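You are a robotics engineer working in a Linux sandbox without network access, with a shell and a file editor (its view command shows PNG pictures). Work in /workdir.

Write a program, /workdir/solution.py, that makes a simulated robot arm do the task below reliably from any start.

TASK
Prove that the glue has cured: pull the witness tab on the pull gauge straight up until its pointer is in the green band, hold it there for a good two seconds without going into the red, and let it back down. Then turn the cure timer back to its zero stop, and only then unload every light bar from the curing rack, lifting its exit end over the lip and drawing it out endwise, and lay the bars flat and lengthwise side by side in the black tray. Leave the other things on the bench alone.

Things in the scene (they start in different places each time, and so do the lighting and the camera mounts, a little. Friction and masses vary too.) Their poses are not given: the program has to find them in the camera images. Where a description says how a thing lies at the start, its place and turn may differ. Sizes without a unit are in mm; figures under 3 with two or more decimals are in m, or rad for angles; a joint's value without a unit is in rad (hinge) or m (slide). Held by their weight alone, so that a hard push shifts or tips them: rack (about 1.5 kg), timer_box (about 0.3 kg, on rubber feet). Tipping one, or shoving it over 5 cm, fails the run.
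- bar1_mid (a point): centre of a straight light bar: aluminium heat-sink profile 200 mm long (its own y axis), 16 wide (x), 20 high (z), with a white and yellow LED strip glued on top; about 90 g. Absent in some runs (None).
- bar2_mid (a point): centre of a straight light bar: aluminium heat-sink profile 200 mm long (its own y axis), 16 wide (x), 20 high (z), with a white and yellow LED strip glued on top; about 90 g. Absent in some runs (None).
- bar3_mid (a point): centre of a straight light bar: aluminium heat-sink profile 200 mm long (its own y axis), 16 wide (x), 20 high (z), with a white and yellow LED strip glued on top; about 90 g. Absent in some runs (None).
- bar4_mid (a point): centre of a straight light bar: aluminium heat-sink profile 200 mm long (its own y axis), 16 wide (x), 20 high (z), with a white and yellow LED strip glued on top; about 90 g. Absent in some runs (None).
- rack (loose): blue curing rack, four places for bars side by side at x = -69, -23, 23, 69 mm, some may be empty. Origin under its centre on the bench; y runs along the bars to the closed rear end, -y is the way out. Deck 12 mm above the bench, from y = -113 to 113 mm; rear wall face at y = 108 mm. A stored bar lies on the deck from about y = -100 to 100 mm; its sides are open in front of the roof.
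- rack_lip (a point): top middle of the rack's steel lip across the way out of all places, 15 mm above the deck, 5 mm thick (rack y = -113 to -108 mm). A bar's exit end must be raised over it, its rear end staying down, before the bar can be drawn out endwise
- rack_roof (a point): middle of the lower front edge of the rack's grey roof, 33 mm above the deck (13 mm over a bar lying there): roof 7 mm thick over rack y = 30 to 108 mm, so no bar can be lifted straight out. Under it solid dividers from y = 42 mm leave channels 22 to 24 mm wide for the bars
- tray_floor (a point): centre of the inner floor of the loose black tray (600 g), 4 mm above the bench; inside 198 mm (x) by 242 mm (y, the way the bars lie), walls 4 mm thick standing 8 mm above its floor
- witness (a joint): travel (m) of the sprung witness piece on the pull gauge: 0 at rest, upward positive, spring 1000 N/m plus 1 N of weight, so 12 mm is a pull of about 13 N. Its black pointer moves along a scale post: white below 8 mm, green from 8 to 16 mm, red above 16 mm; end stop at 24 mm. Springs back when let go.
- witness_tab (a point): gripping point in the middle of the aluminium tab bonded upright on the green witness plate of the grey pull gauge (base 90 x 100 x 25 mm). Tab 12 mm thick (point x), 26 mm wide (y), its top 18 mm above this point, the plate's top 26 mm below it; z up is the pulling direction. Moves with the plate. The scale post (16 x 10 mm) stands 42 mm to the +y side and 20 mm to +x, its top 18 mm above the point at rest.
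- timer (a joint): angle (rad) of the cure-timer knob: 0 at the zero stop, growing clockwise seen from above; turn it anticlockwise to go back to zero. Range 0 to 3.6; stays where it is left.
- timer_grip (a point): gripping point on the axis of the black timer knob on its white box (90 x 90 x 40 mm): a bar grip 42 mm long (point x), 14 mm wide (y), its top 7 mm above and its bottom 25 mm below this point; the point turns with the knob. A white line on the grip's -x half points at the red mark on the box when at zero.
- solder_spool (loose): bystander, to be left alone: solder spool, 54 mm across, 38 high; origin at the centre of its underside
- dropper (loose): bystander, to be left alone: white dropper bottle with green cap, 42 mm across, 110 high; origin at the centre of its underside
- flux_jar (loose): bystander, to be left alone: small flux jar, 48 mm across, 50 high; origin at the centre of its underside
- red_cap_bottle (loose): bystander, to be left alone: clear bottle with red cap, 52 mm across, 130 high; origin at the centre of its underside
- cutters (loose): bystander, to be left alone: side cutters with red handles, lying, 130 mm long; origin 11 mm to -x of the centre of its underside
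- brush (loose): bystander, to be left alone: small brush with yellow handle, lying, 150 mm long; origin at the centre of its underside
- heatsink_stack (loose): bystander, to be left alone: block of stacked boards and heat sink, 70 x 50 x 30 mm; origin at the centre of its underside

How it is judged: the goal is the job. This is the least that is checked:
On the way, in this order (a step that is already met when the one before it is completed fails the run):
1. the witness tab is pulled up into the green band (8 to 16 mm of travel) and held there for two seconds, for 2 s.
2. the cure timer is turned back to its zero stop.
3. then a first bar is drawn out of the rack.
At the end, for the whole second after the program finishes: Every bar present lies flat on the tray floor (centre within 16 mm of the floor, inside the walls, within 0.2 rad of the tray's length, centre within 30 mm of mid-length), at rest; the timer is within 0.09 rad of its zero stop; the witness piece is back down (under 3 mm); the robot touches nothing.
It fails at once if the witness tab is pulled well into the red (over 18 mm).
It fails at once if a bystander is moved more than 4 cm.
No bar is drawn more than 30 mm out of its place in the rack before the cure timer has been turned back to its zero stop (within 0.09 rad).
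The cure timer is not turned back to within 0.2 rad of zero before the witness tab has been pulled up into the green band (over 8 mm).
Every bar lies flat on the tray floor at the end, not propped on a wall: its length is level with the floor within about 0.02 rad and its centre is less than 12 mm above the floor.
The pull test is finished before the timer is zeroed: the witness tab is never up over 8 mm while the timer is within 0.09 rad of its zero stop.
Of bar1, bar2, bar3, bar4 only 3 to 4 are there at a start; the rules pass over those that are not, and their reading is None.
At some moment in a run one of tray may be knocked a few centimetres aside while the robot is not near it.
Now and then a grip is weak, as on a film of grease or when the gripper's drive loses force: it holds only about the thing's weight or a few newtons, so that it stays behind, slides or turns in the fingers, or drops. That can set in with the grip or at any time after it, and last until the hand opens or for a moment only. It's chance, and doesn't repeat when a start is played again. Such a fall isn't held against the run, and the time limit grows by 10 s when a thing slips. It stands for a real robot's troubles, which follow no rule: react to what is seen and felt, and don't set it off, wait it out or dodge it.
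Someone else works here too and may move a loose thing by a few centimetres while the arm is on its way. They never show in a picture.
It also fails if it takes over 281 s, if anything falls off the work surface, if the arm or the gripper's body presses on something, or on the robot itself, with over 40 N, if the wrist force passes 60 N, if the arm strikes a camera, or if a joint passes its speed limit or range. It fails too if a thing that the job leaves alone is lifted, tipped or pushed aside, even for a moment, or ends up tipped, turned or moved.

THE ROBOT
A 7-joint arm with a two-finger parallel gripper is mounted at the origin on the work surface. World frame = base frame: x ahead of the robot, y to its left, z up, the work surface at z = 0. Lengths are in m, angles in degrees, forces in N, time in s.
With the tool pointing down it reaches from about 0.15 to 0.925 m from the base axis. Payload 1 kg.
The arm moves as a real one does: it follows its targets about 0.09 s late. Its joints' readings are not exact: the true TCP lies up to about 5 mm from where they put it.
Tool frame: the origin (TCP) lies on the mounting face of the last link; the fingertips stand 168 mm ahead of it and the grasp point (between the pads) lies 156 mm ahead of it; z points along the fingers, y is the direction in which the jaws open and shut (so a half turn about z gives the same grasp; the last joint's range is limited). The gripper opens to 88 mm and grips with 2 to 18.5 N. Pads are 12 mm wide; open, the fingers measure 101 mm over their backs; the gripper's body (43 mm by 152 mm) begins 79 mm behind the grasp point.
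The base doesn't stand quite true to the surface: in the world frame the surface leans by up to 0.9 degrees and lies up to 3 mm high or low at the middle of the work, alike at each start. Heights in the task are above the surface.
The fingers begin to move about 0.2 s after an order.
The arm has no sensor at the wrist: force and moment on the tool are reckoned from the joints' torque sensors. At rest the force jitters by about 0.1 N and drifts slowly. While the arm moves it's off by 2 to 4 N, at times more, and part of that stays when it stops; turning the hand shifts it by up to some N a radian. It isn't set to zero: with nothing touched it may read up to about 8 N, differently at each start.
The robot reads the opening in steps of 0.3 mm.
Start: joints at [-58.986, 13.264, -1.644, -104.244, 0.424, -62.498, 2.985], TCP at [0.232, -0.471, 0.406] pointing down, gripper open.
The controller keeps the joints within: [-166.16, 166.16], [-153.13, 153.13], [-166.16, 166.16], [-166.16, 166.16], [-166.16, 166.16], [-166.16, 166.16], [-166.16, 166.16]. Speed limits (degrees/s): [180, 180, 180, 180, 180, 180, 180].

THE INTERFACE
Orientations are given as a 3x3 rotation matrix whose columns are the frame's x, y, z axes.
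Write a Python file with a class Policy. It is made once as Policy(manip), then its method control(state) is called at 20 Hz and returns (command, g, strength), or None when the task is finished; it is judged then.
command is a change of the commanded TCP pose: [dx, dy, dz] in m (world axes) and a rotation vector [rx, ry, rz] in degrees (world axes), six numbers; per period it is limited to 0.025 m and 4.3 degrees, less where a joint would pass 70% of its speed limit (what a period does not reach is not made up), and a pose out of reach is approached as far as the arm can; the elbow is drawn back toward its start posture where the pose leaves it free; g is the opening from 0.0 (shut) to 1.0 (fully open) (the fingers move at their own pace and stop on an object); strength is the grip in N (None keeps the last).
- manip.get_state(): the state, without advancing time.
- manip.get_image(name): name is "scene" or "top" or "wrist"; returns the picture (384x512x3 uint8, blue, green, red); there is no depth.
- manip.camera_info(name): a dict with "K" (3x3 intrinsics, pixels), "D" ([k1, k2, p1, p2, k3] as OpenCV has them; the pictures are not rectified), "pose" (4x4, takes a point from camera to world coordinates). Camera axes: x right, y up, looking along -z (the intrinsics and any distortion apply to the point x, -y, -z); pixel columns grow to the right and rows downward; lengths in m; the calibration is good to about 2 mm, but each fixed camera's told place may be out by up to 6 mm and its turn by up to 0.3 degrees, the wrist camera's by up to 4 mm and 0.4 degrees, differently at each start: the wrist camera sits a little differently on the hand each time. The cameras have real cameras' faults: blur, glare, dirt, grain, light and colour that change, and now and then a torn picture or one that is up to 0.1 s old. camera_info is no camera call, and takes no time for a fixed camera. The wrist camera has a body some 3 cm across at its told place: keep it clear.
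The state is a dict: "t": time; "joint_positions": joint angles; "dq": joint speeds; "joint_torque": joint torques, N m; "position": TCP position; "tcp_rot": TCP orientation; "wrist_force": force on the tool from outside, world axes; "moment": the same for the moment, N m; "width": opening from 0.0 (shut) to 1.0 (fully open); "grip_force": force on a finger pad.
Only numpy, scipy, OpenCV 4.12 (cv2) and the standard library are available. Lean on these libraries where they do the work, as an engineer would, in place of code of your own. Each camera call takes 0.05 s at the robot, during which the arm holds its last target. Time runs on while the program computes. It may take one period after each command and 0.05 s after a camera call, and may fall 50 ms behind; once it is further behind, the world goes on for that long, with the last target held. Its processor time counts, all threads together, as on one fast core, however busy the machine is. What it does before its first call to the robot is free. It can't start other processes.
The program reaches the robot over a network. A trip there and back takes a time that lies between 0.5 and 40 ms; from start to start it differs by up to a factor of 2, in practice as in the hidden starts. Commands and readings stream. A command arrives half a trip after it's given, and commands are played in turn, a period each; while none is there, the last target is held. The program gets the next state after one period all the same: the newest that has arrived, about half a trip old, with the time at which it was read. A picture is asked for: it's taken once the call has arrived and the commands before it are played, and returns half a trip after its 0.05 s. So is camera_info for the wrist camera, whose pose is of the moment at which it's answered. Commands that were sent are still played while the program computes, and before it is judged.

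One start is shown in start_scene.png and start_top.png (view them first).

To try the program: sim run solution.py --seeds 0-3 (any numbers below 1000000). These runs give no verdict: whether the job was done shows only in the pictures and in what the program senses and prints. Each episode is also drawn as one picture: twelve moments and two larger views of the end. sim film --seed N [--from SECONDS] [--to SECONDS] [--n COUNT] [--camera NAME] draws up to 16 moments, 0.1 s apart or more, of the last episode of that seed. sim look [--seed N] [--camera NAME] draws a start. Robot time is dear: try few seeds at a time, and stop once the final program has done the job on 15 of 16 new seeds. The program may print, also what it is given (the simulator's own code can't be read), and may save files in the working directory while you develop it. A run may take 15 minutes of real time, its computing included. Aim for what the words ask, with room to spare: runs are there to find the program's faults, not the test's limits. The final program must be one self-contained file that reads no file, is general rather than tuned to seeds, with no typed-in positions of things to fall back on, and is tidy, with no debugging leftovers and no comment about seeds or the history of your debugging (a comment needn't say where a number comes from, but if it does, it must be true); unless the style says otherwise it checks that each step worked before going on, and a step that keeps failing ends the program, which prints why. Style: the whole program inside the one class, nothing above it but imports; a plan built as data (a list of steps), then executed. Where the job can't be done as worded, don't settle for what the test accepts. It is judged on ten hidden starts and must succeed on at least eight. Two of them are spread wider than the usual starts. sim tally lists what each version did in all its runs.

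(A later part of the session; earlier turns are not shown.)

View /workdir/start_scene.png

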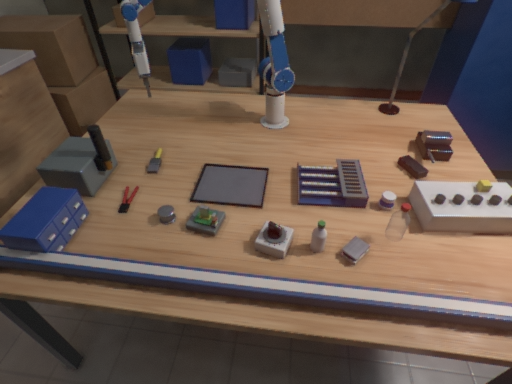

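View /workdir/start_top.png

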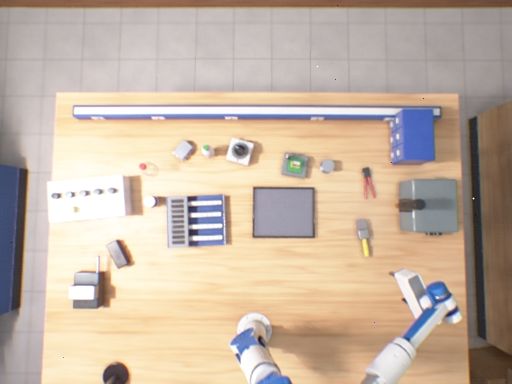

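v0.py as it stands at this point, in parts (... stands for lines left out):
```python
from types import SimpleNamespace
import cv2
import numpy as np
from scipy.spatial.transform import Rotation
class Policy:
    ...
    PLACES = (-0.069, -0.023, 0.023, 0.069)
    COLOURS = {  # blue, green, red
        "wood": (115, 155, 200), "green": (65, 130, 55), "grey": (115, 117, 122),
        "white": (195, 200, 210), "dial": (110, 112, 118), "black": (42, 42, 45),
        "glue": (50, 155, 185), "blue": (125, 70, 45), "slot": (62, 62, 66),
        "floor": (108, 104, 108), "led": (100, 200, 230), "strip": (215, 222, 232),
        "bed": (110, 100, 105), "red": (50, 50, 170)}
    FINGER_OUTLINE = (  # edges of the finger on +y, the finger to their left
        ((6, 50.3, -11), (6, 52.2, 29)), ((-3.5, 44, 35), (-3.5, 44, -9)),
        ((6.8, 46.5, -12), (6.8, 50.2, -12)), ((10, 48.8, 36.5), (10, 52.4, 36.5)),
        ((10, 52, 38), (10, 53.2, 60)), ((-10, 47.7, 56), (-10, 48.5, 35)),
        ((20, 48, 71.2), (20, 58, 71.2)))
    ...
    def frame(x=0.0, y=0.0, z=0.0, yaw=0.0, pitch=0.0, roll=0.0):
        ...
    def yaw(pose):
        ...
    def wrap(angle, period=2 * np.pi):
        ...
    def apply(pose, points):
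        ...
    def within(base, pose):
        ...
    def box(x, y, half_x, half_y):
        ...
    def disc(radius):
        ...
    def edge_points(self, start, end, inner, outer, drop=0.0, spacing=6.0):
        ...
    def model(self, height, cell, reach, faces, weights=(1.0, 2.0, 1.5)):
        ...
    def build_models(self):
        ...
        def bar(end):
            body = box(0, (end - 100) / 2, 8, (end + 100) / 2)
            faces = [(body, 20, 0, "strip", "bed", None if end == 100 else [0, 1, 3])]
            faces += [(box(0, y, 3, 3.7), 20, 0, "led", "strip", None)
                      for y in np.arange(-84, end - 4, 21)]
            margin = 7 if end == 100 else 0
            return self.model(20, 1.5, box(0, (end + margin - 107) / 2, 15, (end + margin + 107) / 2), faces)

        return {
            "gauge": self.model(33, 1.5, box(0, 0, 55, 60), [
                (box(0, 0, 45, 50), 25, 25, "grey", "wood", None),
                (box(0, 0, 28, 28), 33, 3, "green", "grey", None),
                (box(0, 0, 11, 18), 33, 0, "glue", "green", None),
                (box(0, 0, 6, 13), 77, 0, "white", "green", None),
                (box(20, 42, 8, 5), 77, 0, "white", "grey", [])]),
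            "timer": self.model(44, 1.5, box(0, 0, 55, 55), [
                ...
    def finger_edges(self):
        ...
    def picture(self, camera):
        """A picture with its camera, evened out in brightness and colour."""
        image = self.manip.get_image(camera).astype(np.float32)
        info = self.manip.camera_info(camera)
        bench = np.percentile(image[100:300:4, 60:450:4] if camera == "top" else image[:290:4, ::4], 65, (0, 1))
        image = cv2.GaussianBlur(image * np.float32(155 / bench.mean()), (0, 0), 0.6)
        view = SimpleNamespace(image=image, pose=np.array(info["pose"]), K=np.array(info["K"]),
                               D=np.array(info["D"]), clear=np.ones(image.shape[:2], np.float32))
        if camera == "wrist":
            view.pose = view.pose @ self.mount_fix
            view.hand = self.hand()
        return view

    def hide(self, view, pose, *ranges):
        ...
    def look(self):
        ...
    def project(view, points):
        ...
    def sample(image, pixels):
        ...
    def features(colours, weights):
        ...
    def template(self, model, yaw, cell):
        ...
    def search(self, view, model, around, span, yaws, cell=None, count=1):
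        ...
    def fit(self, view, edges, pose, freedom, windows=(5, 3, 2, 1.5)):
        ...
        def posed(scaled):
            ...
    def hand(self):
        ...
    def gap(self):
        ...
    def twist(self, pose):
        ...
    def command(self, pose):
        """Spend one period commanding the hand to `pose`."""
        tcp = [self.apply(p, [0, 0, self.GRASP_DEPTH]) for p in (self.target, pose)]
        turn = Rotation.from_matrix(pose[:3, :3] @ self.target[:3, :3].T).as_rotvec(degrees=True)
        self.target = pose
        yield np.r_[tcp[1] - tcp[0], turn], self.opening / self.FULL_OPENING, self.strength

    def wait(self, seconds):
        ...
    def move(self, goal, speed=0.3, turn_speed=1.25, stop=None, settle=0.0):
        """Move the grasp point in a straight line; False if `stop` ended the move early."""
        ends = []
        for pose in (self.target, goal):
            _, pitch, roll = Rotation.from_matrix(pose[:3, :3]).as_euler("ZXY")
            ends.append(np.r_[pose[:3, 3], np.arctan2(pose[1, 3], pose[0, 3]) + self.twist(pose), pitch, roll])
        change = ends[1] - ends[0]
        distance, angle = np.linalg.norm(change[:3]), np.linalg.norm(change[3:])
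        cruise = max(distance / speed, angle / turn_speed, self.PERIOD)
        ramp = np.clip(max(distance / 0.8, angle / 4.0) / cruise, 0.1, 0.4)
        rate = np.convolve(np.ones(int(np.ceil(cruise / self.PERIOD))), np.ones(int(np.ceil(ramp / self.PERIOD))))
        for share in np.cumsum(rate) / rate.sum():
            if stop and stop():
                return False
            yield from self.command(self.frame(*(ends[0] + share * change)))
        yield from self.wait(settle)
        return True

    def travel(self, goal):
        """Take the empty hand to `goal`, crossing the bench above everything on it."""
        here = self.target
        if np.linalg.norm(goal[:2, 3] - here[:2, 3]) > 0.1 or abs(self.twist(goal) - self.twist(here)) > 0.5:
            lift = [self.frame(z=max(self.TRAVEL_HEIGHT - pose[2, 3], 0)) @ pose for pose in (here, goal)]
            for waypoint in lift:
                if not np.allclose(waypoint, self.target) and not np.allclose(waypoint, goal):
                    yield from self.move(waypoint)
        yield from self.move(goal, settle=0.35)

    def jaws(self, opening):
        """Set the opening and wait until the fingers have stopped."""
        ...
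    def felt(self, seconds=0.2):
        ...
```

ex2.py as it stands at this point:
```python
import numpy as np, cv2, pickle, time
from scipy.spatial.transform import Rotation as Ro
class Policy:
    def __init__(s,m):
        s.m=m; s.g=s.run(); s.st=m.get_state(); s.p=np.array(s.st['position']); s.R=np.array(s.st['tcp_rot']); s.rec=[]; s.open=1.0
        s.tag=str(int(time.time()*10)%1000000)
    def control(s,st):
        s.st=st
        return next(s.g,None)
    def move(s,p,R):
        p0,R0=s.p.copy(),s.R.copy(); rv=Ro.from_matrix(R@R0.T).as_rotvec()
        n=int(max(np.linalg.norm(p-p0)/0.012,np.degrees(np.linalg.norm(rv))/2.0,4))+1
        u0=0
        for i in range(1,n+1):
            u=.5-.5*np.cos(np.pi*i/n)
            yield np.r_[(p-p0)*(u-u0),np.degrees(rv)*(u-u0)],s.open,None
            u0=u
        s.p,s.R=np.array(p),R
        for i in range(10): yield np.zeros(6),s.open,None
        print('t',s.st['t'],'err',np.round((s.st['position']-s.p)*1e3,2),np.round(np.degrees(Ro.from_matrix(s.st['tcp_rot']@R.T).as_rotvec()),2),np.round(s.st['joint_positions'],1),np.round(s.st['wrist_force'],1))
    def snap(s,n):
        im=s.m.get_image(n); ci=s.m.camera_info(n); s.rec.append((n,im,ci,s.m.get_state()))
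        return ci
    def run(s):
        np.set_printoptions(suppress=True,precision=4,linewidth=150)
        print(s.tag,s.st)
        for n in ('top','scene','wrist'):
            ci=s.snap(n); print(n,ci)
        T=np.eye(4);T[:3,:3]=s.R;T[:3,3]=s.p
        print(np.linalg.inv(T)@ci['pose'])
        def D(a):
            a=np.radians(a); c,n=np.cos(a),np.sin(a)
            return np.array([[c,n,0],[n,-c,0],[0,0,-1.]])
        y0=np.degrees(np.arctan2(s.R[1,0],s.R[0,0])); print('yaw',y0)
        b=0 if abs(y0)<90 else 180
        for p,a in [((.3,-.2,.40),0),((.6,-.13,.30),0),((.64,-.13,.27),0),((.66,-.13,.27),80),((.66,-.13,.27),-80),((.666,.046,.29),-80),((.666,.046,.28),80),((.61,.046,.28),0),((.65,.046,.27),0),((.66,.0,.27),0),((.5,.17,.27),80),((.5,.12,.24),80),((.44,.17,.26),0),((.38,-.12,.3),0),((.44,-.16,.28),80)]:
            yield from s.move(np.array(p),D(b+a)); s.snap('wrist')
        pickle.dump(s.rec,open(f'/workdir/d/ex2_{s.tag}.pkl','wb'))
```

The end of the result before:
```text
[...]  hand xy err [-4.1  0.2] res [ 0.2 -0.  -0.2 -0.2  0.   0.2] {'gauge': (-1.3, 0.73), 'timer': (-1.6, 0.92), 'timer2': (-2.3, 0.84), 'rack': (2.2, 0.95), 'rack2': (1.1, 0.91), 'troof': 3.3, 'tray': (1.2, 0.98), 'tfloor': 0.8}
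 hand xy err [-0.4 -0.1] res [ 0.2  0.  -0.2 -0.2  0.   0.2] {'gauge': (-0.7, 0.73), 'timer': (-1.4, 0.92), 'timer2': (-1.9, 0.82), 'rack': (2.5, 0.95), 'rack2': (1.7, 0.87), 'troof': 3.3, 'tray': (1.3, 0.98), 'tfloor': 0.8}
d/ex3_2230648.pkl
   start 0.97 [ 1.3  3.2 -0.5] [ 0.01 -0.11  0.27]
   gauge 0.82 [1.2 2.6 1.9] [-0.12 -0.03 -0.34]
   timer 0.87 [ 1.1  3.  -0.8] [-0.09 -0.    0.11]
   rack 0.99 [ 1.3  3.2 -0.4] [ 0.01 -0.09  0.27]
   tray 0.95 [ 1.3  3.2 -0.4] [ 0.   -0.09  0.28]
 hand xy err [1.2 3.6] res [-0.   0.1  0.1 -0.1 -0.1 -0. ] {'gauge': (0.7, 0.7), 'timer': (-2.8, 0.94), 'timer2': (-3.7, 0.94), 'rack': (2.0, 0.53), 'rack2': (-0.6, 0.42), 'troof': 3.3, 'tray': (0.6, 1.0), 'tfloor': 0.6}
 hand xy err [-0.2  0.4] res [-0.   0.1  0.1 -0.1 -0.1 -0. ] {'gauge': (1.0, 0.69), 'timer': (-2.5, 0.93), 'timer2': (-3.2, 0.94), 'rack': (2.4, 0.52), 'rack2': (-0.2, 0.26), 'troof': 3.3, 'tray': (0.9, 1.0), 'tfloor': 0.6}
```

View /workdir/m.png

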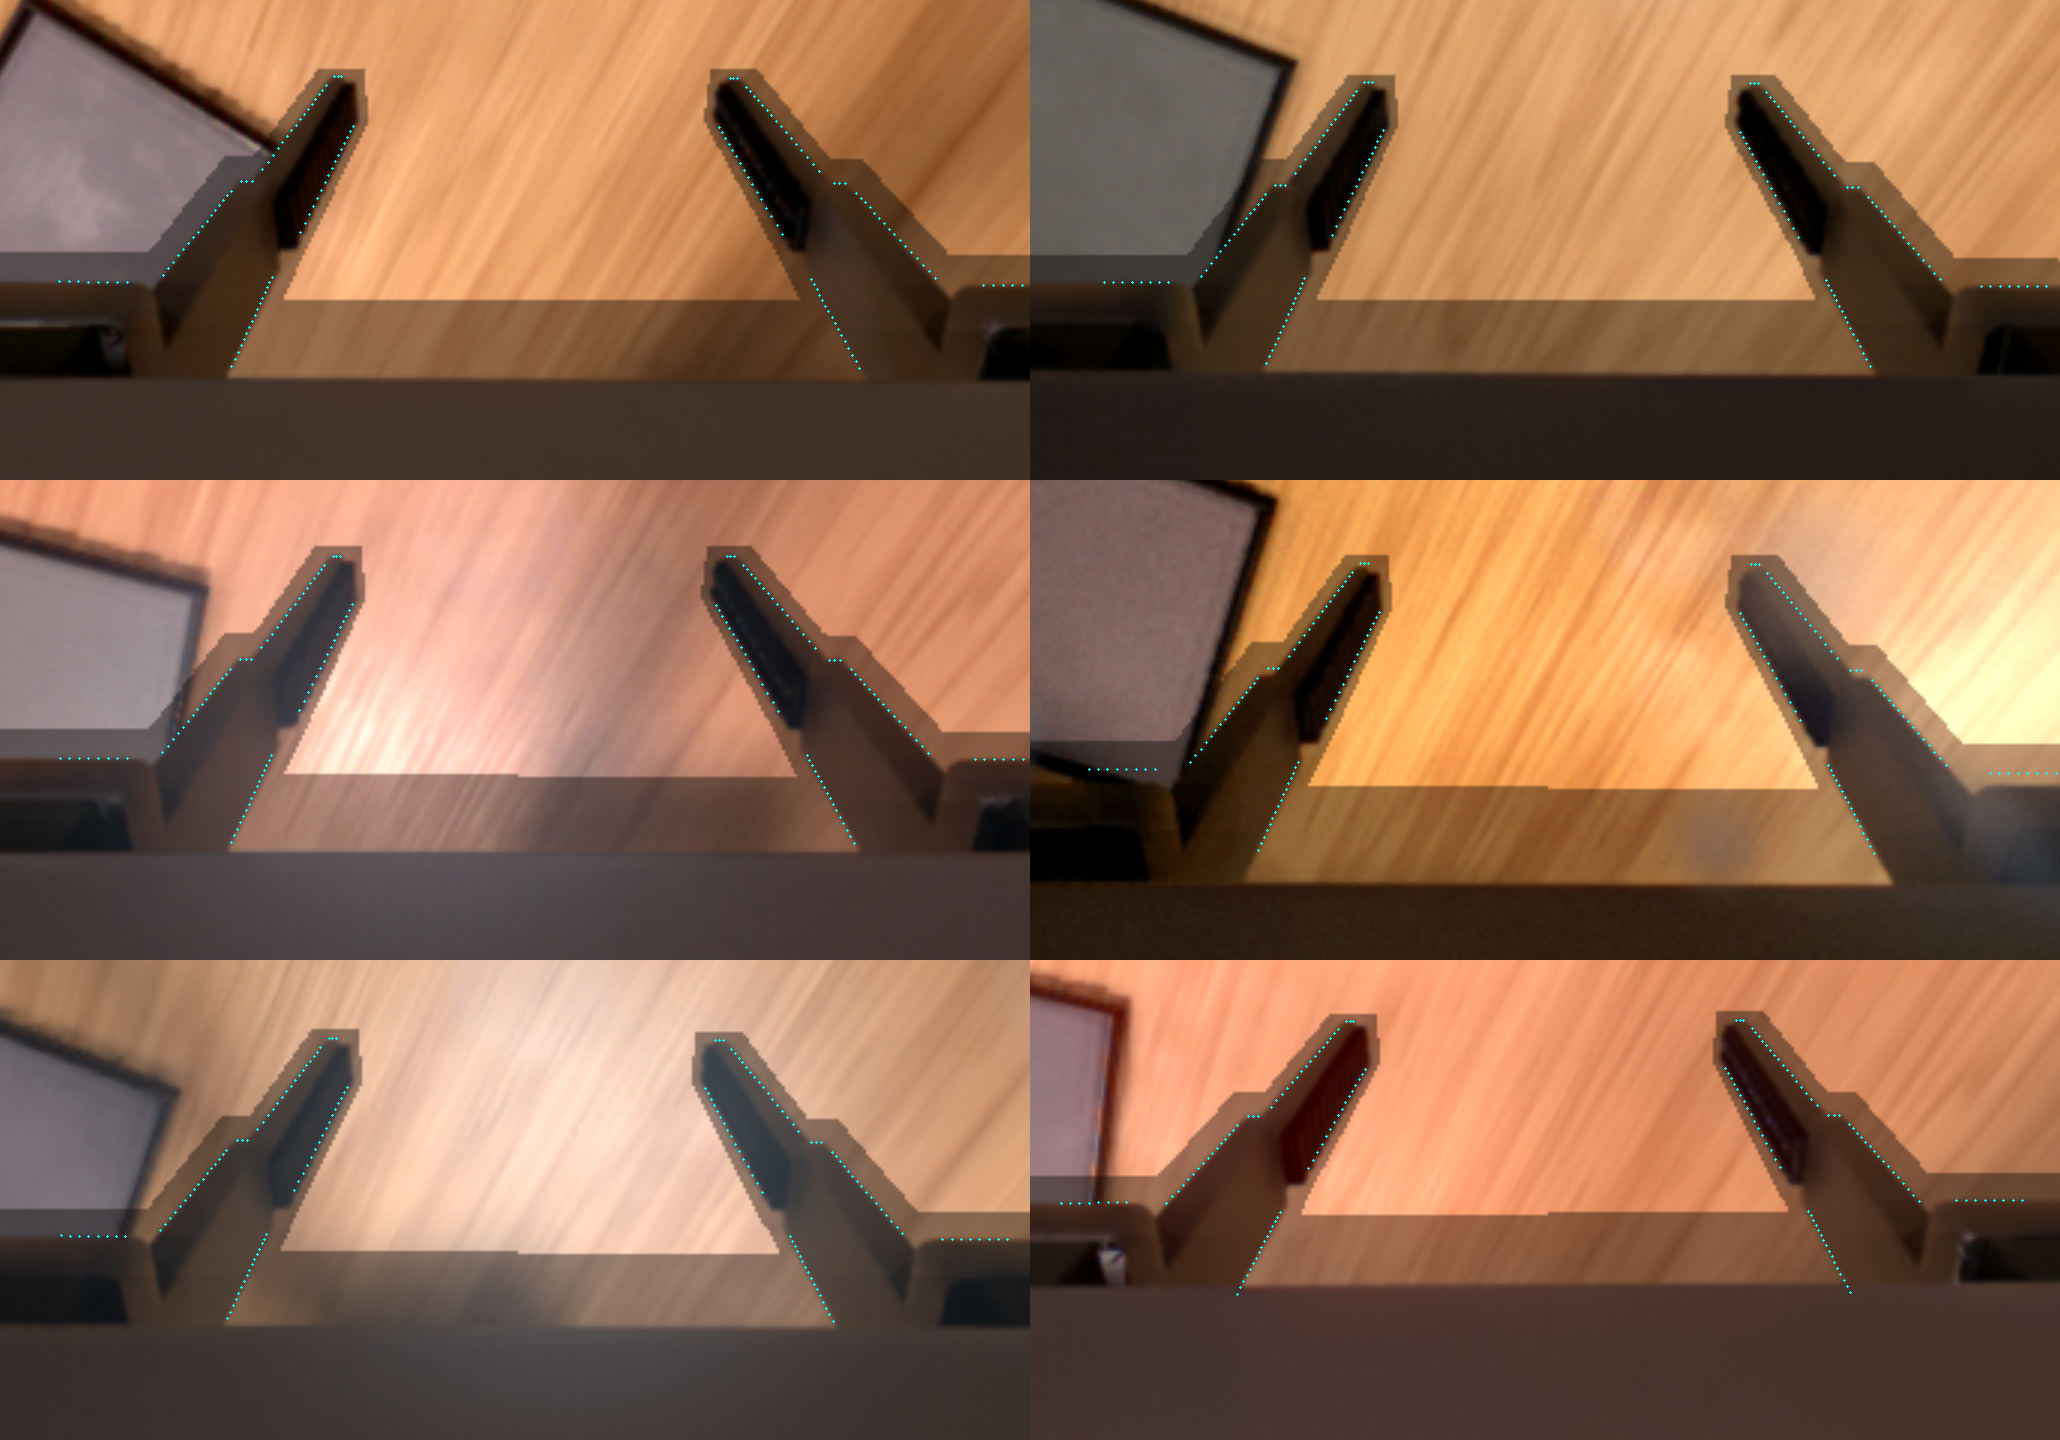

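```bash
cd /workdir; cat > top.txt <<'E'

    PERIOD = 0.05
    GRASP_DEPTH = 0.156      # grasp point ahead of the TCP
    FULL_OPENING = 0.088
    STRENGTH = 18.5
    CAMERA_OFFSET = 0.072    # wrist camera beside the hand's axis
    TRAVEL_HEIGHT = 0.16     # the fingertips clear the tallest bottle
    TWIST_LIMIT = 2.5        # usable turn of the last joint
    STRADDLE = 0.036         # opening for reaching down around a thing

    TAB_GRIP = 0.057         # grasp heights above the bench
    KNOB_GRIP = 0.074
    KNOB_TOP = 0.085
    PULL = 0.0125            # middle of the green band, with a little for the pads' give
    HOLD = 3.0

    PLACES = (-0.069, -0.023, 0.023, 0.069)
    DECK = 0.012
    BAR_GRIP = 0.020         # grasp point above the bar's underside
    FLOOR = 0.004
    LANE_PITCH = 0.040

    COLOURS = {  # blue, green, red
        "wood": (115, 155, 200), "green": (65, 130, 55), "grey": (115, 117, 122),
        "white": (195, 200, 210), "dial": (110, 112, 118), "black": (42, 42, 45),
        "glue": (50, 155, 185), "blue": (125, 70, 45), "slot": (62, 62, 66),
        "floor": (108, 104, 108), "led": (100, 200, 230), "strip": (215, 222, 232),
        "bed": (110, 100, 105), "red": (50, 50, 170)}
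    FINGER_OUTLINE = (  # edges of the open finger on the hand's +y side
        ((6, 50.3, -11), (6, 52.2, 29)), ((-3.5, 44, 35), (-3.5, 44, -9)),
        ((6.8, 46.5, -12), (6.8, 50.2, -12)), ((10, 48.8, 36.5), (10, 52.4, 36.5)),
        ((10, 52, 38), (10, 53.2, 60)), ((-10, 47.7, 56), (-10, 48.5, 35)),
        ((20, 48, 71.2), (20, 58, 71.2)))

    class Failed(Exception):
        """An attempt at a step did not work."""

    def __init__(self, manip):
        self.manip = manip
        self.models = self.build_models()
        self.plan = [  # name, action, attempts
            ("calibrate the wrist camera", self.calibrate, 5),
            ("find the things", self.survey, 3),
            ("pull test", self.pull_test, 5),
            ("zero the timer", self.zero_timer, 5),
            ("count the bars", self.count_bars, 4),
            *[(f"unload bar {n + 1}", self.unload_bar, 6) for n in range(len(self.PLACES))],
            ("check the rack and the tray", self.final_check, 5),
        ]
        self.mount_fix = np.eye(4)
        self.things = {}      # latest pose of gauge, timer, rack and tray
        self.bar_count = 0
        self.laid = []        # bars lying well in the tray, in the tray's frame
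        self.grip = None      # pose of the held bar in the hand
        self.lost_at = None   # where a bar was last let go of out of place
        self.attempt = 0
        self.state = manip.get_state()
        self.target = self.hand()
        self.opening = self.FULL_OPENING
        self.program = self.execute()

    def control(self, state):
        self.state = state
        return next(self.program, None)

    def execute(self):
        for name, action, attempts in self.plan:
            for self.attempt in range(attempts):
                try:
                    yield from action()
                    break
                except self.Failed as reason:
                    print(f"{self.state['t']:.1f} s: {name}, attempt {self.attempt + 1}: {reason}")
                    yield from self.back_off()
            else:
                print(f"Giving up: '{name}' failed {attempts} times.")
                return
        print(f"{self.state['t']:.1f} s: done, {self.bar_count} bars are in the tray.")

    def require(self, condition, reason):
        if not condition:
            raise self.Failed(reason)

    # ------------------------------------------------------------------- steps

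    def calibrate(self):
        """Correct the wrist camera's told mount by where it sees the open fingers."""
        if self.attempt:
            yield from self.move(self.target @ self.frame(0.02, yaw=0.3))
        yield from self.wait(0.3)
        view, edges = self.picture("wrist"), self.finger_edges()
        fits = [self.fit(view, edges, view.hand @ self.frame(x, 0, z), [0.004] * 3 + [0.003, 0.003, 0.005],
                         (7, 5, 3, 2, 1.5, 1.5))
                for x in (-0.003, 0, 0.003) for z in (-0.002, 0.002)]
        seen, share = max(fits, key=lambda fit: fit[1])
        self.require(share > 0.93 - 0.05 * self.attempt, "the fingers are not seen clearly")
        self.mount_fix = self.within(view.pose, view.hand @ self.within(seen, view.pose))

    def survey(self):
        """Find every thing roughly, anywhere within reach, in the top picture."""
        yield from self.wait(0.1)
        view = self.picture("top")
        for name, symmetry, step in (("rack", 360, 6), ("tray", 180, 4), ("gauge", 90, 15), ("timer", 90, 15)):
            yaws = np.radians(np.arange(-symmetry / 2, symmetry / 2, step))
            score, self.things[name] = self.search(view, self.models[name], self.frame(0.52), (0.36, 0.6),
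                                                   yaws, 0.004)[0]
            self.require(score > 0.4, f"the {name} is not in the top picture")
        if np.cos(self.yaw(self.things["tray"]) - self.yaw(self.things["rack"])) < 0:
            self.things["tray"] = self.things["tray"] @ self.frame(yaw=np.pi)

    def pull_test(self):
        """Pull the tab into the green band, hold it there and let it down again."""
        yield from self.overlook("gauge")
        side = min((np.pi / 2, -np.pi / 2),
                   key=lambda yaw: abs(self.twist(self.things["gauge"] @ self.frame(yaw=yaw))))
        yield from self.line_up("gauge", self.frame(z=0.13, yaw=side))
        gauge = self.things["gauge"]
        grasp = gauge @ self.frame(z=self.TAB_GRIP, yaw=side)
        yield from self.take(grasp, 0.035, (0.010, 0.014))
        rest = self.plate_height(gauge, 0)
        slack = yield from self.felt()

        yield from self.move(grasp @ self.frame(z=self.PULL), speed=0.012, settle=0.3)
        taut = yield from self.felt()
        travels = [self.plate_height(gauge, self.PULL) - rest]
        end, weakest = self.state["t"] + self.HOLD, slack[2] - taut[2]
        while weakest > 7 and self.state["t"] < end:
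            weakest = min(weakest, slack[2] - (yield from self.felt())[2])
        travels.append(self.plate_height(gauge, self.PULL) - rest)

        yield from self.move(grasp, speed=0.012, stop=lambda: self.state["wrist_force"][2] > slack[2] + 3)
        yield from self.jaws(self.STRADDLE)
        self.require(weakest > 7 and min(travels) > 0.0095,
                     f"the tab slipped ({weakest:.1f} N, {min(travels) * 1000:.1f} mm)")
        self.require(self.plate_height(gauge, 0) - rest < 0.002, "the witness did not come back down")
        print(f"{self.state['t']:.1f} s: held the tab at {min(travels) * 1000:.1f} mm, {weakest:.1f} N.")
        yield from self.rise()

    def zero_timer(self):
        """Turn the knob back, in as many strokes as the wrist needs, until it is seen at zero."""
        view = yield from self.overlook("timer")
        angle = self.read_timer(view)
        for _ in range(4):
            side = min((-angle, np.pi - angle), key=lambda yaw: self.stroke_cost(yaw, angle))
            view = yield from self.line_up("timer", self.frame(z=0.13, yaw=side))
            angle = self.read_timer(view)
            side = self.wrap(-angle - side, np.pi) + side
            grasp = self.things["timer"] @ self.frame(z=self.KNOB_GRIP, yaw=side)
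            yield from self.take(grasp, 0.028, (0.012, 0.0165))
            room = self.TWIST_LIMIT - self.twist(grasp)
            if room < angle + 0.05:
                yield from self.move(grasp @ self.frame(yaw=min(room, angle - 0.5)), turn_speed=0.8, settle=0.2)
            else:
                yield from self.move(grasp @ self.frame(yaw=max(angle - 0.2, 0)), turn_speed=0.8)
                yield from self.move(grasp @ self.frame(yaw=angle + 0.035), turn_speed=0.15, settle=0.3,
                                     stop=self.guard("moment", 0.1))
            yield from self.jaws(self.STRADDLE)
            yield from self.move(self.frame(z=0.13 - self.target[2, 3]) @ self.target, speed=0.15)
            view = yield from self.line_up("timer", self.within(self.things["timer"], self.target))
            angle = self.read_timer(view)
            if angle < 0.045:
                print(f"{self.state['t']:.1f} s: the timer reads {angle:.3f} rad.")
                return
        raise self.Failed(f"the timer still reads {angle:.2f} rad")

    def count_bars(self):
        view = yield from self.overlook("rack")
        self.bar_count = len(self.bars_in_rack(view))
        self.require(self.bar_count >= 3, f"only {self.bar_count} bars are seen in the rack")

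    def unload_bar(self):
        """Bring one more bar into the tray: one that went astray, or the next in the rack."""
        if len(self.laid) >= self.bar_count:
            return
        before = len(self.laid)
        stray = None if self.lost_at is None else (yield from self.find_stray())
        if stray is not None:
            yield from self.move_stray(stray)
        else:
            view = yield from self.overlook("rack")
            stored = self.bars_in_rack(view)
            if len(stored) + before >= self.bar_count:
                self.lost_at = None
                yield from self.draw_out(stored[0 if self.fill_direction() > 0 else -1])
                yield from self.lay()
        yield from self.inspect_tray()
        self.require(len(self.laid) > before, "the bar is not seen lying well in the tray")
        self.lost_at = None

    def final_check(self):
        """Leave only when the rack is empty and every bar lies well in the tray."""
        view = yield from self.overlook("rack")
        stored = self.bars_in_rack(view)
        yield from self.inspect_tray()
        self.bar_count = max(self.bar_count, len(stored) + len(self.laid))
        if len(self.laid) < self.bar_count:
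            self.lost_at = None if stored else self.things["tray"]
            yield from self.unload_bar()
            self.require(len(self.laid) >= self.bar_count, "a bar is still missing from the tray")

    # ---------------------------------------------------------- gauge and timer

    def plate_height(self, gauge, expected):
        """Height of the witness plate above its modelled rest, looked for near `expected`."""
        for _ in range(3):
            pose, share = self.fit(self.look(), self.models["plate"].edges, gauge @ self.frame(z=expected),
                                   [0.0005, 0.0005, 0.005, 0, 0, 0.01], (7, 5, 3, 2, 1.5))
            if share > 0.5:
                return self.within(gauge, pose)[2, 3]
        raise self.Failed("the witness plate is not seen where it should be")

    def stroke_cost(self, yaw, angle):
        """How badly a grasp at this yaw on the timer suits a turn by `angle`."""
        start = self.twist(self.things["timer"] @ self.frame(yaw=yaw))
        return abs(start + angle / 2) + 10 * (abs(start) > self.TWIST_LIMIT)

    def read_timer(self, view):
        """Clockwise angle from the red mark to the knob's white line.

        The box looks the same from four sides, so this also turns its stored
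        pose until the red mark is on -x.
        """
        def patch(pose, xs, ys, z):
            x, y = np.meshgrid(xs, ys)
            points = self.apply(pose, np.stack([x, y, x * 0 + z], -1))
            return self.sample(view.image, self.project(view, points)).mean(1)

        def redness(pose):
            colours = patch(pose, np.linspace(-0.043, -0.037, 5), np.linspace(-0.004, 0.004, 9), 0.040)
            return np.ptp(np.log(colours[:, 2] + 25) - np.log(colours[:, 1] + 25))

        def line(angle):
            levels = patch(timer @ self.frame(yaw=-angle), np.linspace(-0.018, -0.004, 12),
                           [-0.0035, -0.0007, 0, 0.0007, 0.0035], self.KNOB_TOP).mean(1)
            return levels[1:4].mean() - max(levels[0], levels[4])

        timer = max((self.things["timer"] @ self.frame(yaw=n * np.pi / 2) for n in range(4)), key=redness)
        self.require(redness(timer) > 0.15, "the timer's red mark is not seen")
        angle = max(np.arange(-0.3, 3.9, 0.03), key=line)
        self.require(line(angle) > 12, "the knob's white line is not seen")
        knob, share = self.fit(view, self.models["knob"].edges, timer @ self.frame(yaw=-angle),
                               [0.001, 0.0003, 0, 0, 0, 0.1], (2, 1.5, 1.5))
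        self.require(share > 0.6, "the knob's white line is not clear")
        self.things["timer"] = timer
        return angle - self.wrap(self.yaw(knob) - self.yaw(timer) + angle)

    # --------------------------------------------------------------------- bars

    def fill_direction(self):
        """The tray is filled from the side away from the rack, so no bar crosses a laid one."""
        return 1 if self.within(self.things["tray"], self.things["rack"])[0, 3] > 0 else -1

    def find_bars(self, view, model, rests, span, yaws, count, freedom):
        """Distinct bars that are seen near any of the poses `rests`, the clearest first."""
        model, fits = self.models[model], []
        for rest in rests:
            for score, pose in self.search(view, model, rest, span, yaws, count=count):
                if score > 0.35:
                    pose, share = self.fit(view, model.edges, pose, freedom, (4, 3, 2, 1.5, 1.5))
                    fits.append((share, score, pose))
        bars = []
        for share, _, pose in sorted(fits, key=lambda fit: -fit[0] - fit[1]):
            if share > 0.62 and not any(self.same_bar(pose, other) for other in bars):
                bars.append(pose)
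        return bars

    def same_bar(self, one, other):
        offset = self.within(one, other)
        return abs(offset[0, 3]) < 0.011 and abs(offset[1, 3]) < 0.13 and abs(offset[0, 1]) < 0.12

    def bar_in_place(self, view, x):
        """The bar in one place of the rack, stored or part drawn with its end on the lip."""
        rack = self.things["rack"]
        self.hide(view, rack, (-103, 103), (29, 113), (44, 53))
        bars = self.find_bars(view, "bar end", [rack @ self.frame(x, 0, self.DECK)], (0.007, 0.014),
                              np.radians([-3, -1.5, 0, 1.5, 3]), 1, [0.004, 0.004, 0.001, 0, 0, 0.03])
        if self.lost_at is not None or not bars:
            rests = [rack @ self.drawn_pose(x, drawn, np.arctan(0.015 / (0.208 - drawn)), 0)
                     for drawn in (0.025, 0.06)]
            bars = self.find_bars(view, "bar end", rests, (0.009, 0.025), np.radians(np.arange(-4, 5, 2)), 1,
                                  [0.004, 0.004, 0.002, 0.02, 0, 0.03]) + bars
        return min(bars, key=lambda bar: self.within(rack, bar)[1, 3], default=None)

    def bars_in_rack(self, view):
        """The places that hold a bar."""
        return [x for x in self.PLACES if self.bar_in_place(view, x) is not None]

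    def drawn_pose(self, x, drawn, tilt, lift):
        """A bar in the rack's frame, tilted about its rear end, which is `lift` above the deck."""
        return self.frame(x, 0.1 - drawn, self.DECK + lift, pitch=-tilt) @ self.frame(y=-0.1)

    def grasp_on(self, bar, along=0.0, lean=0.0):
        """Hand pose across a bar, with the camera over the bar's -y end."""
        return (bar @ self.frame(0, along, 0.010, roll=lean)
                @ self.frame(z=self.BAR_GRIP - 0.010, yaw=-np.pi / 2))

    def pick(self, bar, along=0.0, lean=0.0):
        self.lost_at = bar
        yield from self.take(self.grasp_on(bar, along, lean), 0.022, (0.0135, 0.0225))
        self.grip = self.within(self.grasp_on(bar, along), bar)

    def carry(self, bar, speed, settle=0.0):
        """Move the held bar to a pose, stopping at once if it drops or runs into something."""
        blocked = self.guard("wrist_force", 9)
        arrived = yield from self.move(bar @ np.linalg.inv(self.grip), speed, 0.5,
                                       lambda: self.gap() < 0.012 or blocked(), settle)
        self.lost_at = self.target @ self.grip
        self.require(self.gap() >= 0.012, "the bar dropped")
        self.require(arrived, "the bar ran into something")

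    def check_grip(self, slide, tilt):
        """See how the bar sits in the hand; fail if it has shifted by more than allowed."""
        for _ in range(2):
            view = self.look()
            expected = view.hand @ self.grip
            rests = [expected @ self.frame(pitch=pitch) for pitch in (0, -0.1, 0.1)]
            bars = self.find_bars(view, "bar end", rests, (0.003, 0.035), [0.0], 1,
                                  [0.002, 0.004, 0.004, 0.08, 0, 0.02])
            if bars:
                shift = self.within(expected, bars[0])
                self.require(np.linalg.norm(shift[1:3, 3]) < slide and abs(shift[2, 1]) < tilt,
                             "the bar slipped in the fingers")
                if np.linalg.norm(shift[1:3, 3]) > 0.003 or abs(shift[2, 1]) > 0.02:
                    self.grip = self.grip @ self.frame(0, *shift[1:3, 3], pitch=np.arcsin(shift[2, 1]))
                return view
        raise self.Failed("the bar is not seen in the fingers")

    def draw_out(self, x):
        """Lift the exit end of the bar in place `x` over the lip and draw it out endwise."""
        yield from self.jaws(self.STRADDLE)
        view = yield from self.line_up("rack", self.frame(x, 0, 0.09, yaw=-np.pi / 2), self.STRADDLE)
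        rack, bar = self.things["rack"], self.bar_in_place(view, x)
        self.require(bar is not None, "the bar is not seen from close by")
        drawn = -self.within(rack, bar)[1, 3]
        # Over an outer place the gripper's body overhangs the rack: lean it clear of bottles there.
        yield from self.pick(bar, lean=-0.08 * np.sign(x) * (abs(x) > 0.05))

        def on_the_way(distance):
            return rack @ self.drawn_pose(x, distance, 0.115 + 0.55 * max(distance, 0), 0.002)

        yield from self.carry(on_the_way(drawn), 0.02, settle=0.25)
        self.check_grip(0.005, 0.03)
        yield from self.carry(on_the_way(max(drawn, 0.088)), 0.06, settle=0.25)
        self.check_grip(0.007, 0.04)
        clear, out = rack @ self.frame(x, -max(drawn, 0.098)), rack @ self.frame(x, -0.215)
        height = self.carry_height([clear, out, self.free_lane(self.laid)])
        yield from self.carry(self.frame(z=height) @ clear, 0.08)
        yield from self.carry(self.frame(z=height) @ out, 0.15)

    def carry_height(self, path):
        """Carry low, so that a fall is short, unless the path passes the tab, the post or the knob."""
        shares = np.linspace(0, 1, 12)[:, None, None]
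        axis = np.c_[np.zeros(11), np.linspace(-0.1, 0.1, 11), np.zeros(11)]
        swept = np.concatenate([self.apply(a, axis) * (1 - shares) + self.apply(b, axis) * shares
                                for a, b in zip(path, path[1:])])[..., :2]
        near = any(np.linalg.norm(swept - self.apply(self.things[name], [*spot, 0])[:2], axis=-1).min() < radius
                   for name, spot, radius in (("gauge", (0, 0), 0.045), ("gauge", (0.02, 0.042), 0.04),
                                              ("timer", (0, 0), 0.085)))
        return 0.1 if near else 0.048

    def free_lane(self, others):
        """Where the next bar goes, given the bars `others` in the tray's frame."""
        lanes = np.arange(-0.08, 0.0801, 0.001)
        room = np.full(len(lanes), self.LANE_PITCH)
        for bar in others:
            room = np.minimum(room, np.abs(lanes - bar[0, 3]) - 0.1 * abs(bar[0, 1]))
        first = -1.5 * self.LANE_PITCH * self.fill_direction()
        return self.things["tray"] @ self.frame(lanes[np.argmax(room - 0.02 * np.abs(lanes - first))], 0, self.FLOOR)

    def lay(self):
        """Set the held bar down in a free lane of the tray, which may have been moved."""
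        height = (self.target @ self.grip)[2, 3] - self.things["tray"][2, 3] - self.FLOOR
        lane = self.free_lane(self.laid)
        for _ in range(4):
            yield from self.carry(self.frame(z=height) @ lane, 0.15, settle=0.3)
            view = self.check_grip(0.03, 0.25)
            self.hide(view, view.hand @ self.grip, (-10, 10), (-103, 30), (0, 21))
            if self.locate(view, "tray", level=False):
                tray = self.things["tray"]
                seen = self.find_bars(view, "bar end", [tray @ self.frame(z=self.FLOOR)], (0.095, 0.03),
                                      np.radians(np.arange(-12, 13, 2)), 6, [0.004, 0.004, 0.002, 0, 0, 0.03])
                others = [self.within(tray, bar) for bar in seen]
                previous, lane = lane, self.free_lane(others + self.laid * (len(others) < len(self.laid)))
                if np.linalg.norm(lane[:2, 3] - previous[:2, 3]) < 0.012:
                    break
            else:
                height += 0.03
        else:
            raise self.Failed("the tray is not seen under the bar")
        yield from self.carry(self.frame(z=0.032) @ lane, 0.1)
        yield from self.carry(self.frame(z=0.005) @ lane, 0.03)
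        yield from self.move(self.frame(z=-0.003) @ lane @ np.linalg.inv(self.grip), speed=0.007,
                             stop=self.guard("wrist_force", 3))
        self.grip, self.lost_at = None, lane
        yield from self.jaws(self.gap() + 0.011)
        yield from self.move(self.frame(z=0.04) @ self.target, speed=0.12)
        yield from self.rise()

    def free_bars(self, view, around, span, turn):
        """Whole bars in view around a pose on the bench, whether lying flat or propped up."""
        self.hide(view, self.things["rack"], (-103, 103), (29, 113), (44, 53))
        bars = self.find_bars(view, "bar", [around @ self.frame(z=0.008)], span,
                              np.radians(np.arange(-turn, turn + 1, 2.5)), 10, [0.004, 0.004, 0.012, 0.1, 0, 0.03])
        return [bar for bar in bars if not self.under_roof(bar)]

    def under_roof(self, bar):
        x, y, _ = self.apply(self.within(self.things["rack"], bar), [0, 0.1, 0])
        return abs(x) < 0.1 and 0.022 < y < 0.15

    def lies_well(self, bar):
        """Whether a bar, in the tray's frame, lies flat and lengthwise inside the walls."""
        ends = self.apply(bar, [[0, -0.1, 0], [0, 0.1, 0]])
        return (np.all(np.abs(ends[:, :2]) < [0.092, 0.121]) and abs(bar[0, 1]) < 0.12
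                and np.all(ends[:, 2] < self.FLOOR + 0.011))

    def inspect_tray(self):
        view = yield from self.overlook("tray")
        tray = self.things["tray"]
        bars = [self.within(tray, bar) for bar in self.free_bars(view, tray, (0.1, 0.03), 10)]
        self.laid = [bar for bar in bars if self.lies_well(bar)]

    def find_stray(self):
        """A bar that is neither under the rack's roof nor well in the tray, or None."""
        spot = self.frame(*self.lost_at[:2, 3], self.things["tray"][2, 3], self.yaw(self.things["tray"]))
        yield from self.travel(spot @ self.frame(z=0.2, yaw=-np.pi / 2) @ self.frame(-self.CAMERA_OFFSET),
                               self.FULL_OPENING)
        view = self.look()
        self.locate(view, "tray", level=False)
        strays = [bar for bar in self.free_bars(view, spot, (0.17, 0.12), 35 if self.attempt < 3 else 90)
                  if not self.lies_well(self.within(self.things["tray"], bar))]
        return max(strays, key=lambda bar: bar[2, 3], default=None)

    def move_stray(self, bar):
        """Pick up a bar wherever it lies, lift it clear and lay it in the tray."""
        level = self.frame(*bar[:3, 3], self.yaw(bar))
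        yield from self.travel(level @ self.frame(z=0.12, yaw=-np.pi / 2), self.STRADDLE)
        closer = self.find_bars(self.look(), "bar end", [bar], (0.01, 0.008), np.radians([-2, 0, 2]), 1,
                                [0.004, 0.004, 0.004, 0.03, 0, 0.03])
        self.require(closer, "the stray bar is not seen from close by")
        bar = closer[0]
        yield from self.pick(bar, along=(0, 0, 0, -0.022, 0.022, -0.035)[self.attempt])
        level = self.frame(*bar[:2, 3], 0, self.yaw(bar))
        height = max(self.carry_height([level, self.free_lane(self.laid)]), bar[2, 3] + 0.025)
        if self.within(self.things["rack"], bar)[1, 3] > -0.2:
            height = max(height, 0.065)
        yield from self.carry(self.frame(z=height) @ level, 0.05, settle=0.25)
        self.check_grip(0.02, 0.15)
        yield from self.lay()

    # ---------------------------------------------------- looking and reaching

    def locate(self, view, name, level):
        """Update a thing's pose from a wrist picture; its height too if `level`."""
        model, guess = self.models[name], self.things[name]
        yaws = np.arange(-21, 22, 3)
        if name == "gauge" and level:
            yaws = np.add.outer([0, 90, 180, 270], yaws[::2]).ravel()
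        starts = [pose for _, pose in self.search(view, model, guess, (0.08, 0.08), np.radians(yaws), count=3)]
        freedom = [0.01, 0.01, 0.005 if level else 0.0003, 0, 0, 0.1]
        pose, share = max((self.fit(view, model.edges, start, freedom, (7, 5, 3, 2, 1.5, 1.5))
                           for start in starts + [guess] * (not level)), key=lambda fit: fit[1])
        if share > 0.6:
            self.things[name] = pose
        return share > 0.6

    def overlook(self, name):
        """Put the wrist camera straight above a thing and measure its pose; returns the picture."""
        large = name in ("rack", "tray")
        for n in range(4):
            guess = self.things[name]
            if large:
                above = guess @ self.frame(0, -0.015, 0.175, yaw=-np.pi / 2)
            else:
                above = self.frame(*guess[:2, 3], 0.15, np.arctan2(guess[1, 3], guess[0, 3]))
            # Another try is made from another spot, out of any glare or dirt on the lens.
            aside = self.frame(0, 0.03 * (-1) ** (n + self.attempt), 0.02) if n + self.attempt else np.eye(4)
            yield from self.travel(above @ aside @ self.frame(-self.CAMERA_OFFSET), self.FULL_OPENING)
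            view = self.look()
            if self.locate(view, name, level=True) and np.linalg.norm(
                    self.things[name][:2, 3] - guess[:2, 3]) < 0.02:
                return view
        raise self.Failed(f"the {name} is not seen from above")

    def line_up(self, name, offset, opening=FULL_OPENING):
        """Bring the hand to `offset` from a thing, following it if it has been moved."""
        for _ in range(4):
            goal = self.things[name] @ offset
            yield from self.travel(goal, opening)
            view = self.look()
            if self.locate(view, name, level=False) and np.abs(self.things[name] @ offset - goal).dot(
                    [0.1, 0.1, 0, 1])[:2].max() < 0.008:
                return view
        raise self.Failed(f"the {name} is not seen from close by")

    def take(self, grasp, depth, widths):
        """Reach down around a thing, the last `depth` gently, and close on it."""
        self.require(abs(self.twist(grasp)) < self.TWIST_LIMIT + 0.2, "the wrist cannot turn that far")
        if self.opening != self.STRADDLE:
            yield from self.jaws(self.STRADDLE)
        yield from self.move(grasp @ self.frame(z=depth + 0.004), speed=0.12, settle=0.15)
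        arrived = yield from self.move(grasp, speed=0.025, stop=self.guard("wrist_force", 6))
        self.require(arrived or self.target[2, 3] < grasp[2, 3] + 0.006, "the fingers landed on something")
        yield from self.jaws(0.0)
        self.require(widths[0] < self.gap() < widths[1], f"the fingers closed to {self.gap() * 1000:.1f} mm")

    def rise(self):
        """Go straight up until the fingers are above everything."""
        yield from self.move(self.frame(z=max(0.14 - self.target[2, 3], 0)) @ self.target, speed=0.2)

    def back_off(self):
        """After a failure: set down whatever is held, let go and get clear."""
        if self.grip is not None and self.gap() >= 0.012:
            down = self.frame(z=0.02 - self.target[2, 3]) @ self.target
            yield from self.move(down, speed=0.02, stop=self.guard("wrist_force", 4))
        self.grip = None
        if self.opening == 0 and self.gap() >= 0.008:
            yield from self.jaws(self.gap() + 0.012)
        yield from self.rise()
E
python3 - <<'E'
s=open('motion.txt').read()
s=s.replace("self.strength","self.STRENGTH")
s=s.replace('''            if stop and stop():
                return False''','''            if stop and stop():
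                yield from self.command(recent[0])
                return False
            recent = [*recent[-2:], self.target]''').replace('''        for share in np.cumsum''','''        recent = [self.target]  # the arm lags, so a stop goes back to where it really is
        for share in np.cumsum''')
s=s.replace('''    def travel(self, goal):
        """Take the empty hand to `goal`, crossing the bench above everything on it."""
        here = self.target
''','''    def guard(self, reading, limit):
        """A stop condition: the force or moment has jumped by `limit` within 0.4 s."""
        history = [np.array(self.state[reading])] * 8

        def jumped():
            history.append(np.array(self.state[reading]))
            return np.linalg.norm(history[-1] - history[-9]) > limit
        return jumped

    def travel(self, goal, opening):
        """Take the empty hand to `goal`, crossing the bench above everything on it."""
        here, self.opening = self.target, opening
''').replace('''        yield from self.move(goal, settle=0.35)
''','''        yield from self.move(goal, settle=0.35)
        if abs(self.gap() - opening) > 0.002:
            yield from self.jaws(opening)
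''')
open('motion.txt','w').write(s)
s=open('vision.txt').read()
s=s.replace('''            "timer": self.model(''','''            "plate": self.model(33, 1.5, box(0, 0, 28, 28), [
                (box(0, 0, 28, 28), 33, 3, "green", "grey", None),
                (box(0, 0, 11, 18), 33, 0, "glue", "green", None)]),
            "knob": self.model(85, 0.5, box(0, 0, 21, 7), [
                (box(-10.5, 0, 8.5, 1.2), self.KNOB_TOP * 1000, 0, "white", "black", None)]),
            "timer": self.model(''').replace("evened out in brightness and colour","evened out in brightness")
open('vision.txt','w').write(s)
E
cat head.txt top.txt motion.txt vision.txt > solution.py
cat > mkdev.py <<'E'
import sys
s=open('solution.py').read().replace('class Policy:','class Base:')
s+='''
class Policy(Base):
    def __init__(s,m):
        import time
        s.rec=[]; s.log=[]; s.ev=[]; s.tag=int(time.time()*1000)%10**8; s.where=''
        class M:
            def get_state(_): return m.get_state()
            def get_image(_,n): s.im=m.get_image(n); return s.im
            def camera_info(_,n):
                ci=m.camera_info(n); s.rec.append(dict(n=n,im=s.im,ci=ci,st=s.state,things=dict(s.things),fix=s.mount_fix,grip=s.grip,fits=[],who=s.stack())); return ci
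        super().__init__(M())
    def stack(s):
        import inspect
        f=inspect.currentframe(); o=[]
        while f:
            if f.f_code.co_name=='execute': break
            o.append(f.f_code.co_name); f=f.f_back
        return '/'.join(o[::-1][:-3])
    def fit(s,v,e,p,*a):
        r=super().fit(v,e,p,*a); s.rec[-1]['fits'].append((next((k for k in s.models if s.models[k].edges is e),'fing'),r[0],r[1])); return r
    def control(s,st):
        import pickle
        try: r=super().control(st)
        except Exception:
            import traceback; print(traceback.format_exc()); r=None
        g=s.program; o=[]
        while g is not None and hasattr(g,'gi_code'): o.append(g.gi_code.co_name); g=g.gi_yieldfrom
        s.log.append((st,s.target,'/'.join(o[1:-1])))
        if r is None or st['t']>275:
            print('tag',s.tag); pickle.dump((s.rec,s.log),open(f'/workdir/d/r_{s.tag}.pkl','wb')); return None
        return r
'''
if len(sys.argv)>1: s+=open(sys.argv[1]).read()
open('dev.py','w').write(s)
E
python3 mkdev.py; time sim run dev.py --seeds 0,11
```

```text
seed 0: ran (93.49 s, 4.38 s of it while the program computed)
  peaks (forces smoothed over 0.04 s; joint_speed as a share of its limit): {'wrist_N': 14.38, 'joint_speed': 0.38}; upsets: ['tray knocked at 48.3 s']
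  printed:
    18.3 s: held the tab at 14.2 mm, 14.9 N.
    47.6 s: zero the timer, attempt 1: the timer's red mark is not seen
    58.6 s: zero the timer, attempt 2: the timer's red mark is not seen
    63.3 s: zero the timer, attempt 3: the timer's red mark is not seen
    87.0 s: zero the timer, attempt 4: the timer's red mark is not seen
    91.7 s: zero the timer, attempt 5: the timer's red mark is not seen
    Giving up: 'zero the timer' failed 5 times.
    tag 22587776
seed 11: ran (99.84 s, 4.51 s of it while the program computed)
  peaks (forces smoothed over 0.04 s; joint_speed as a share of its limit): {'wrist_N': 14.11, 'joint_speed': 0.35}; upsets: ['tray knocked at 30.2 s']
  printed:
    17.4 s: held the tab at 10.9 mm, 18.8 N.
    37.2 s: zero the timer, attempt 1: the timer's red mark is not seen
    58.9 s: zero the timer, attempt 2: the timer's red mark is not seen
    86.4 s: zero the timer, attempt 3: the timer still reads 0.15 rad
    89.1 s: zero the timer, attempt 4: the timer's red mark is not seen
    98.1 s: zero the timer, attempt 5: the timer's red mark is not seen
    Giving up: 'zero the timer' failed 5 times.
    tag 22587781
seed 0 drawn, picture: /workdir/pics/film_10_0.png
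seed 11 drawn, picture: /workdir/pics/film_10_11.png
2 run

real	2m50.679s
user	0m0.029s
sys	0m0.025s
```

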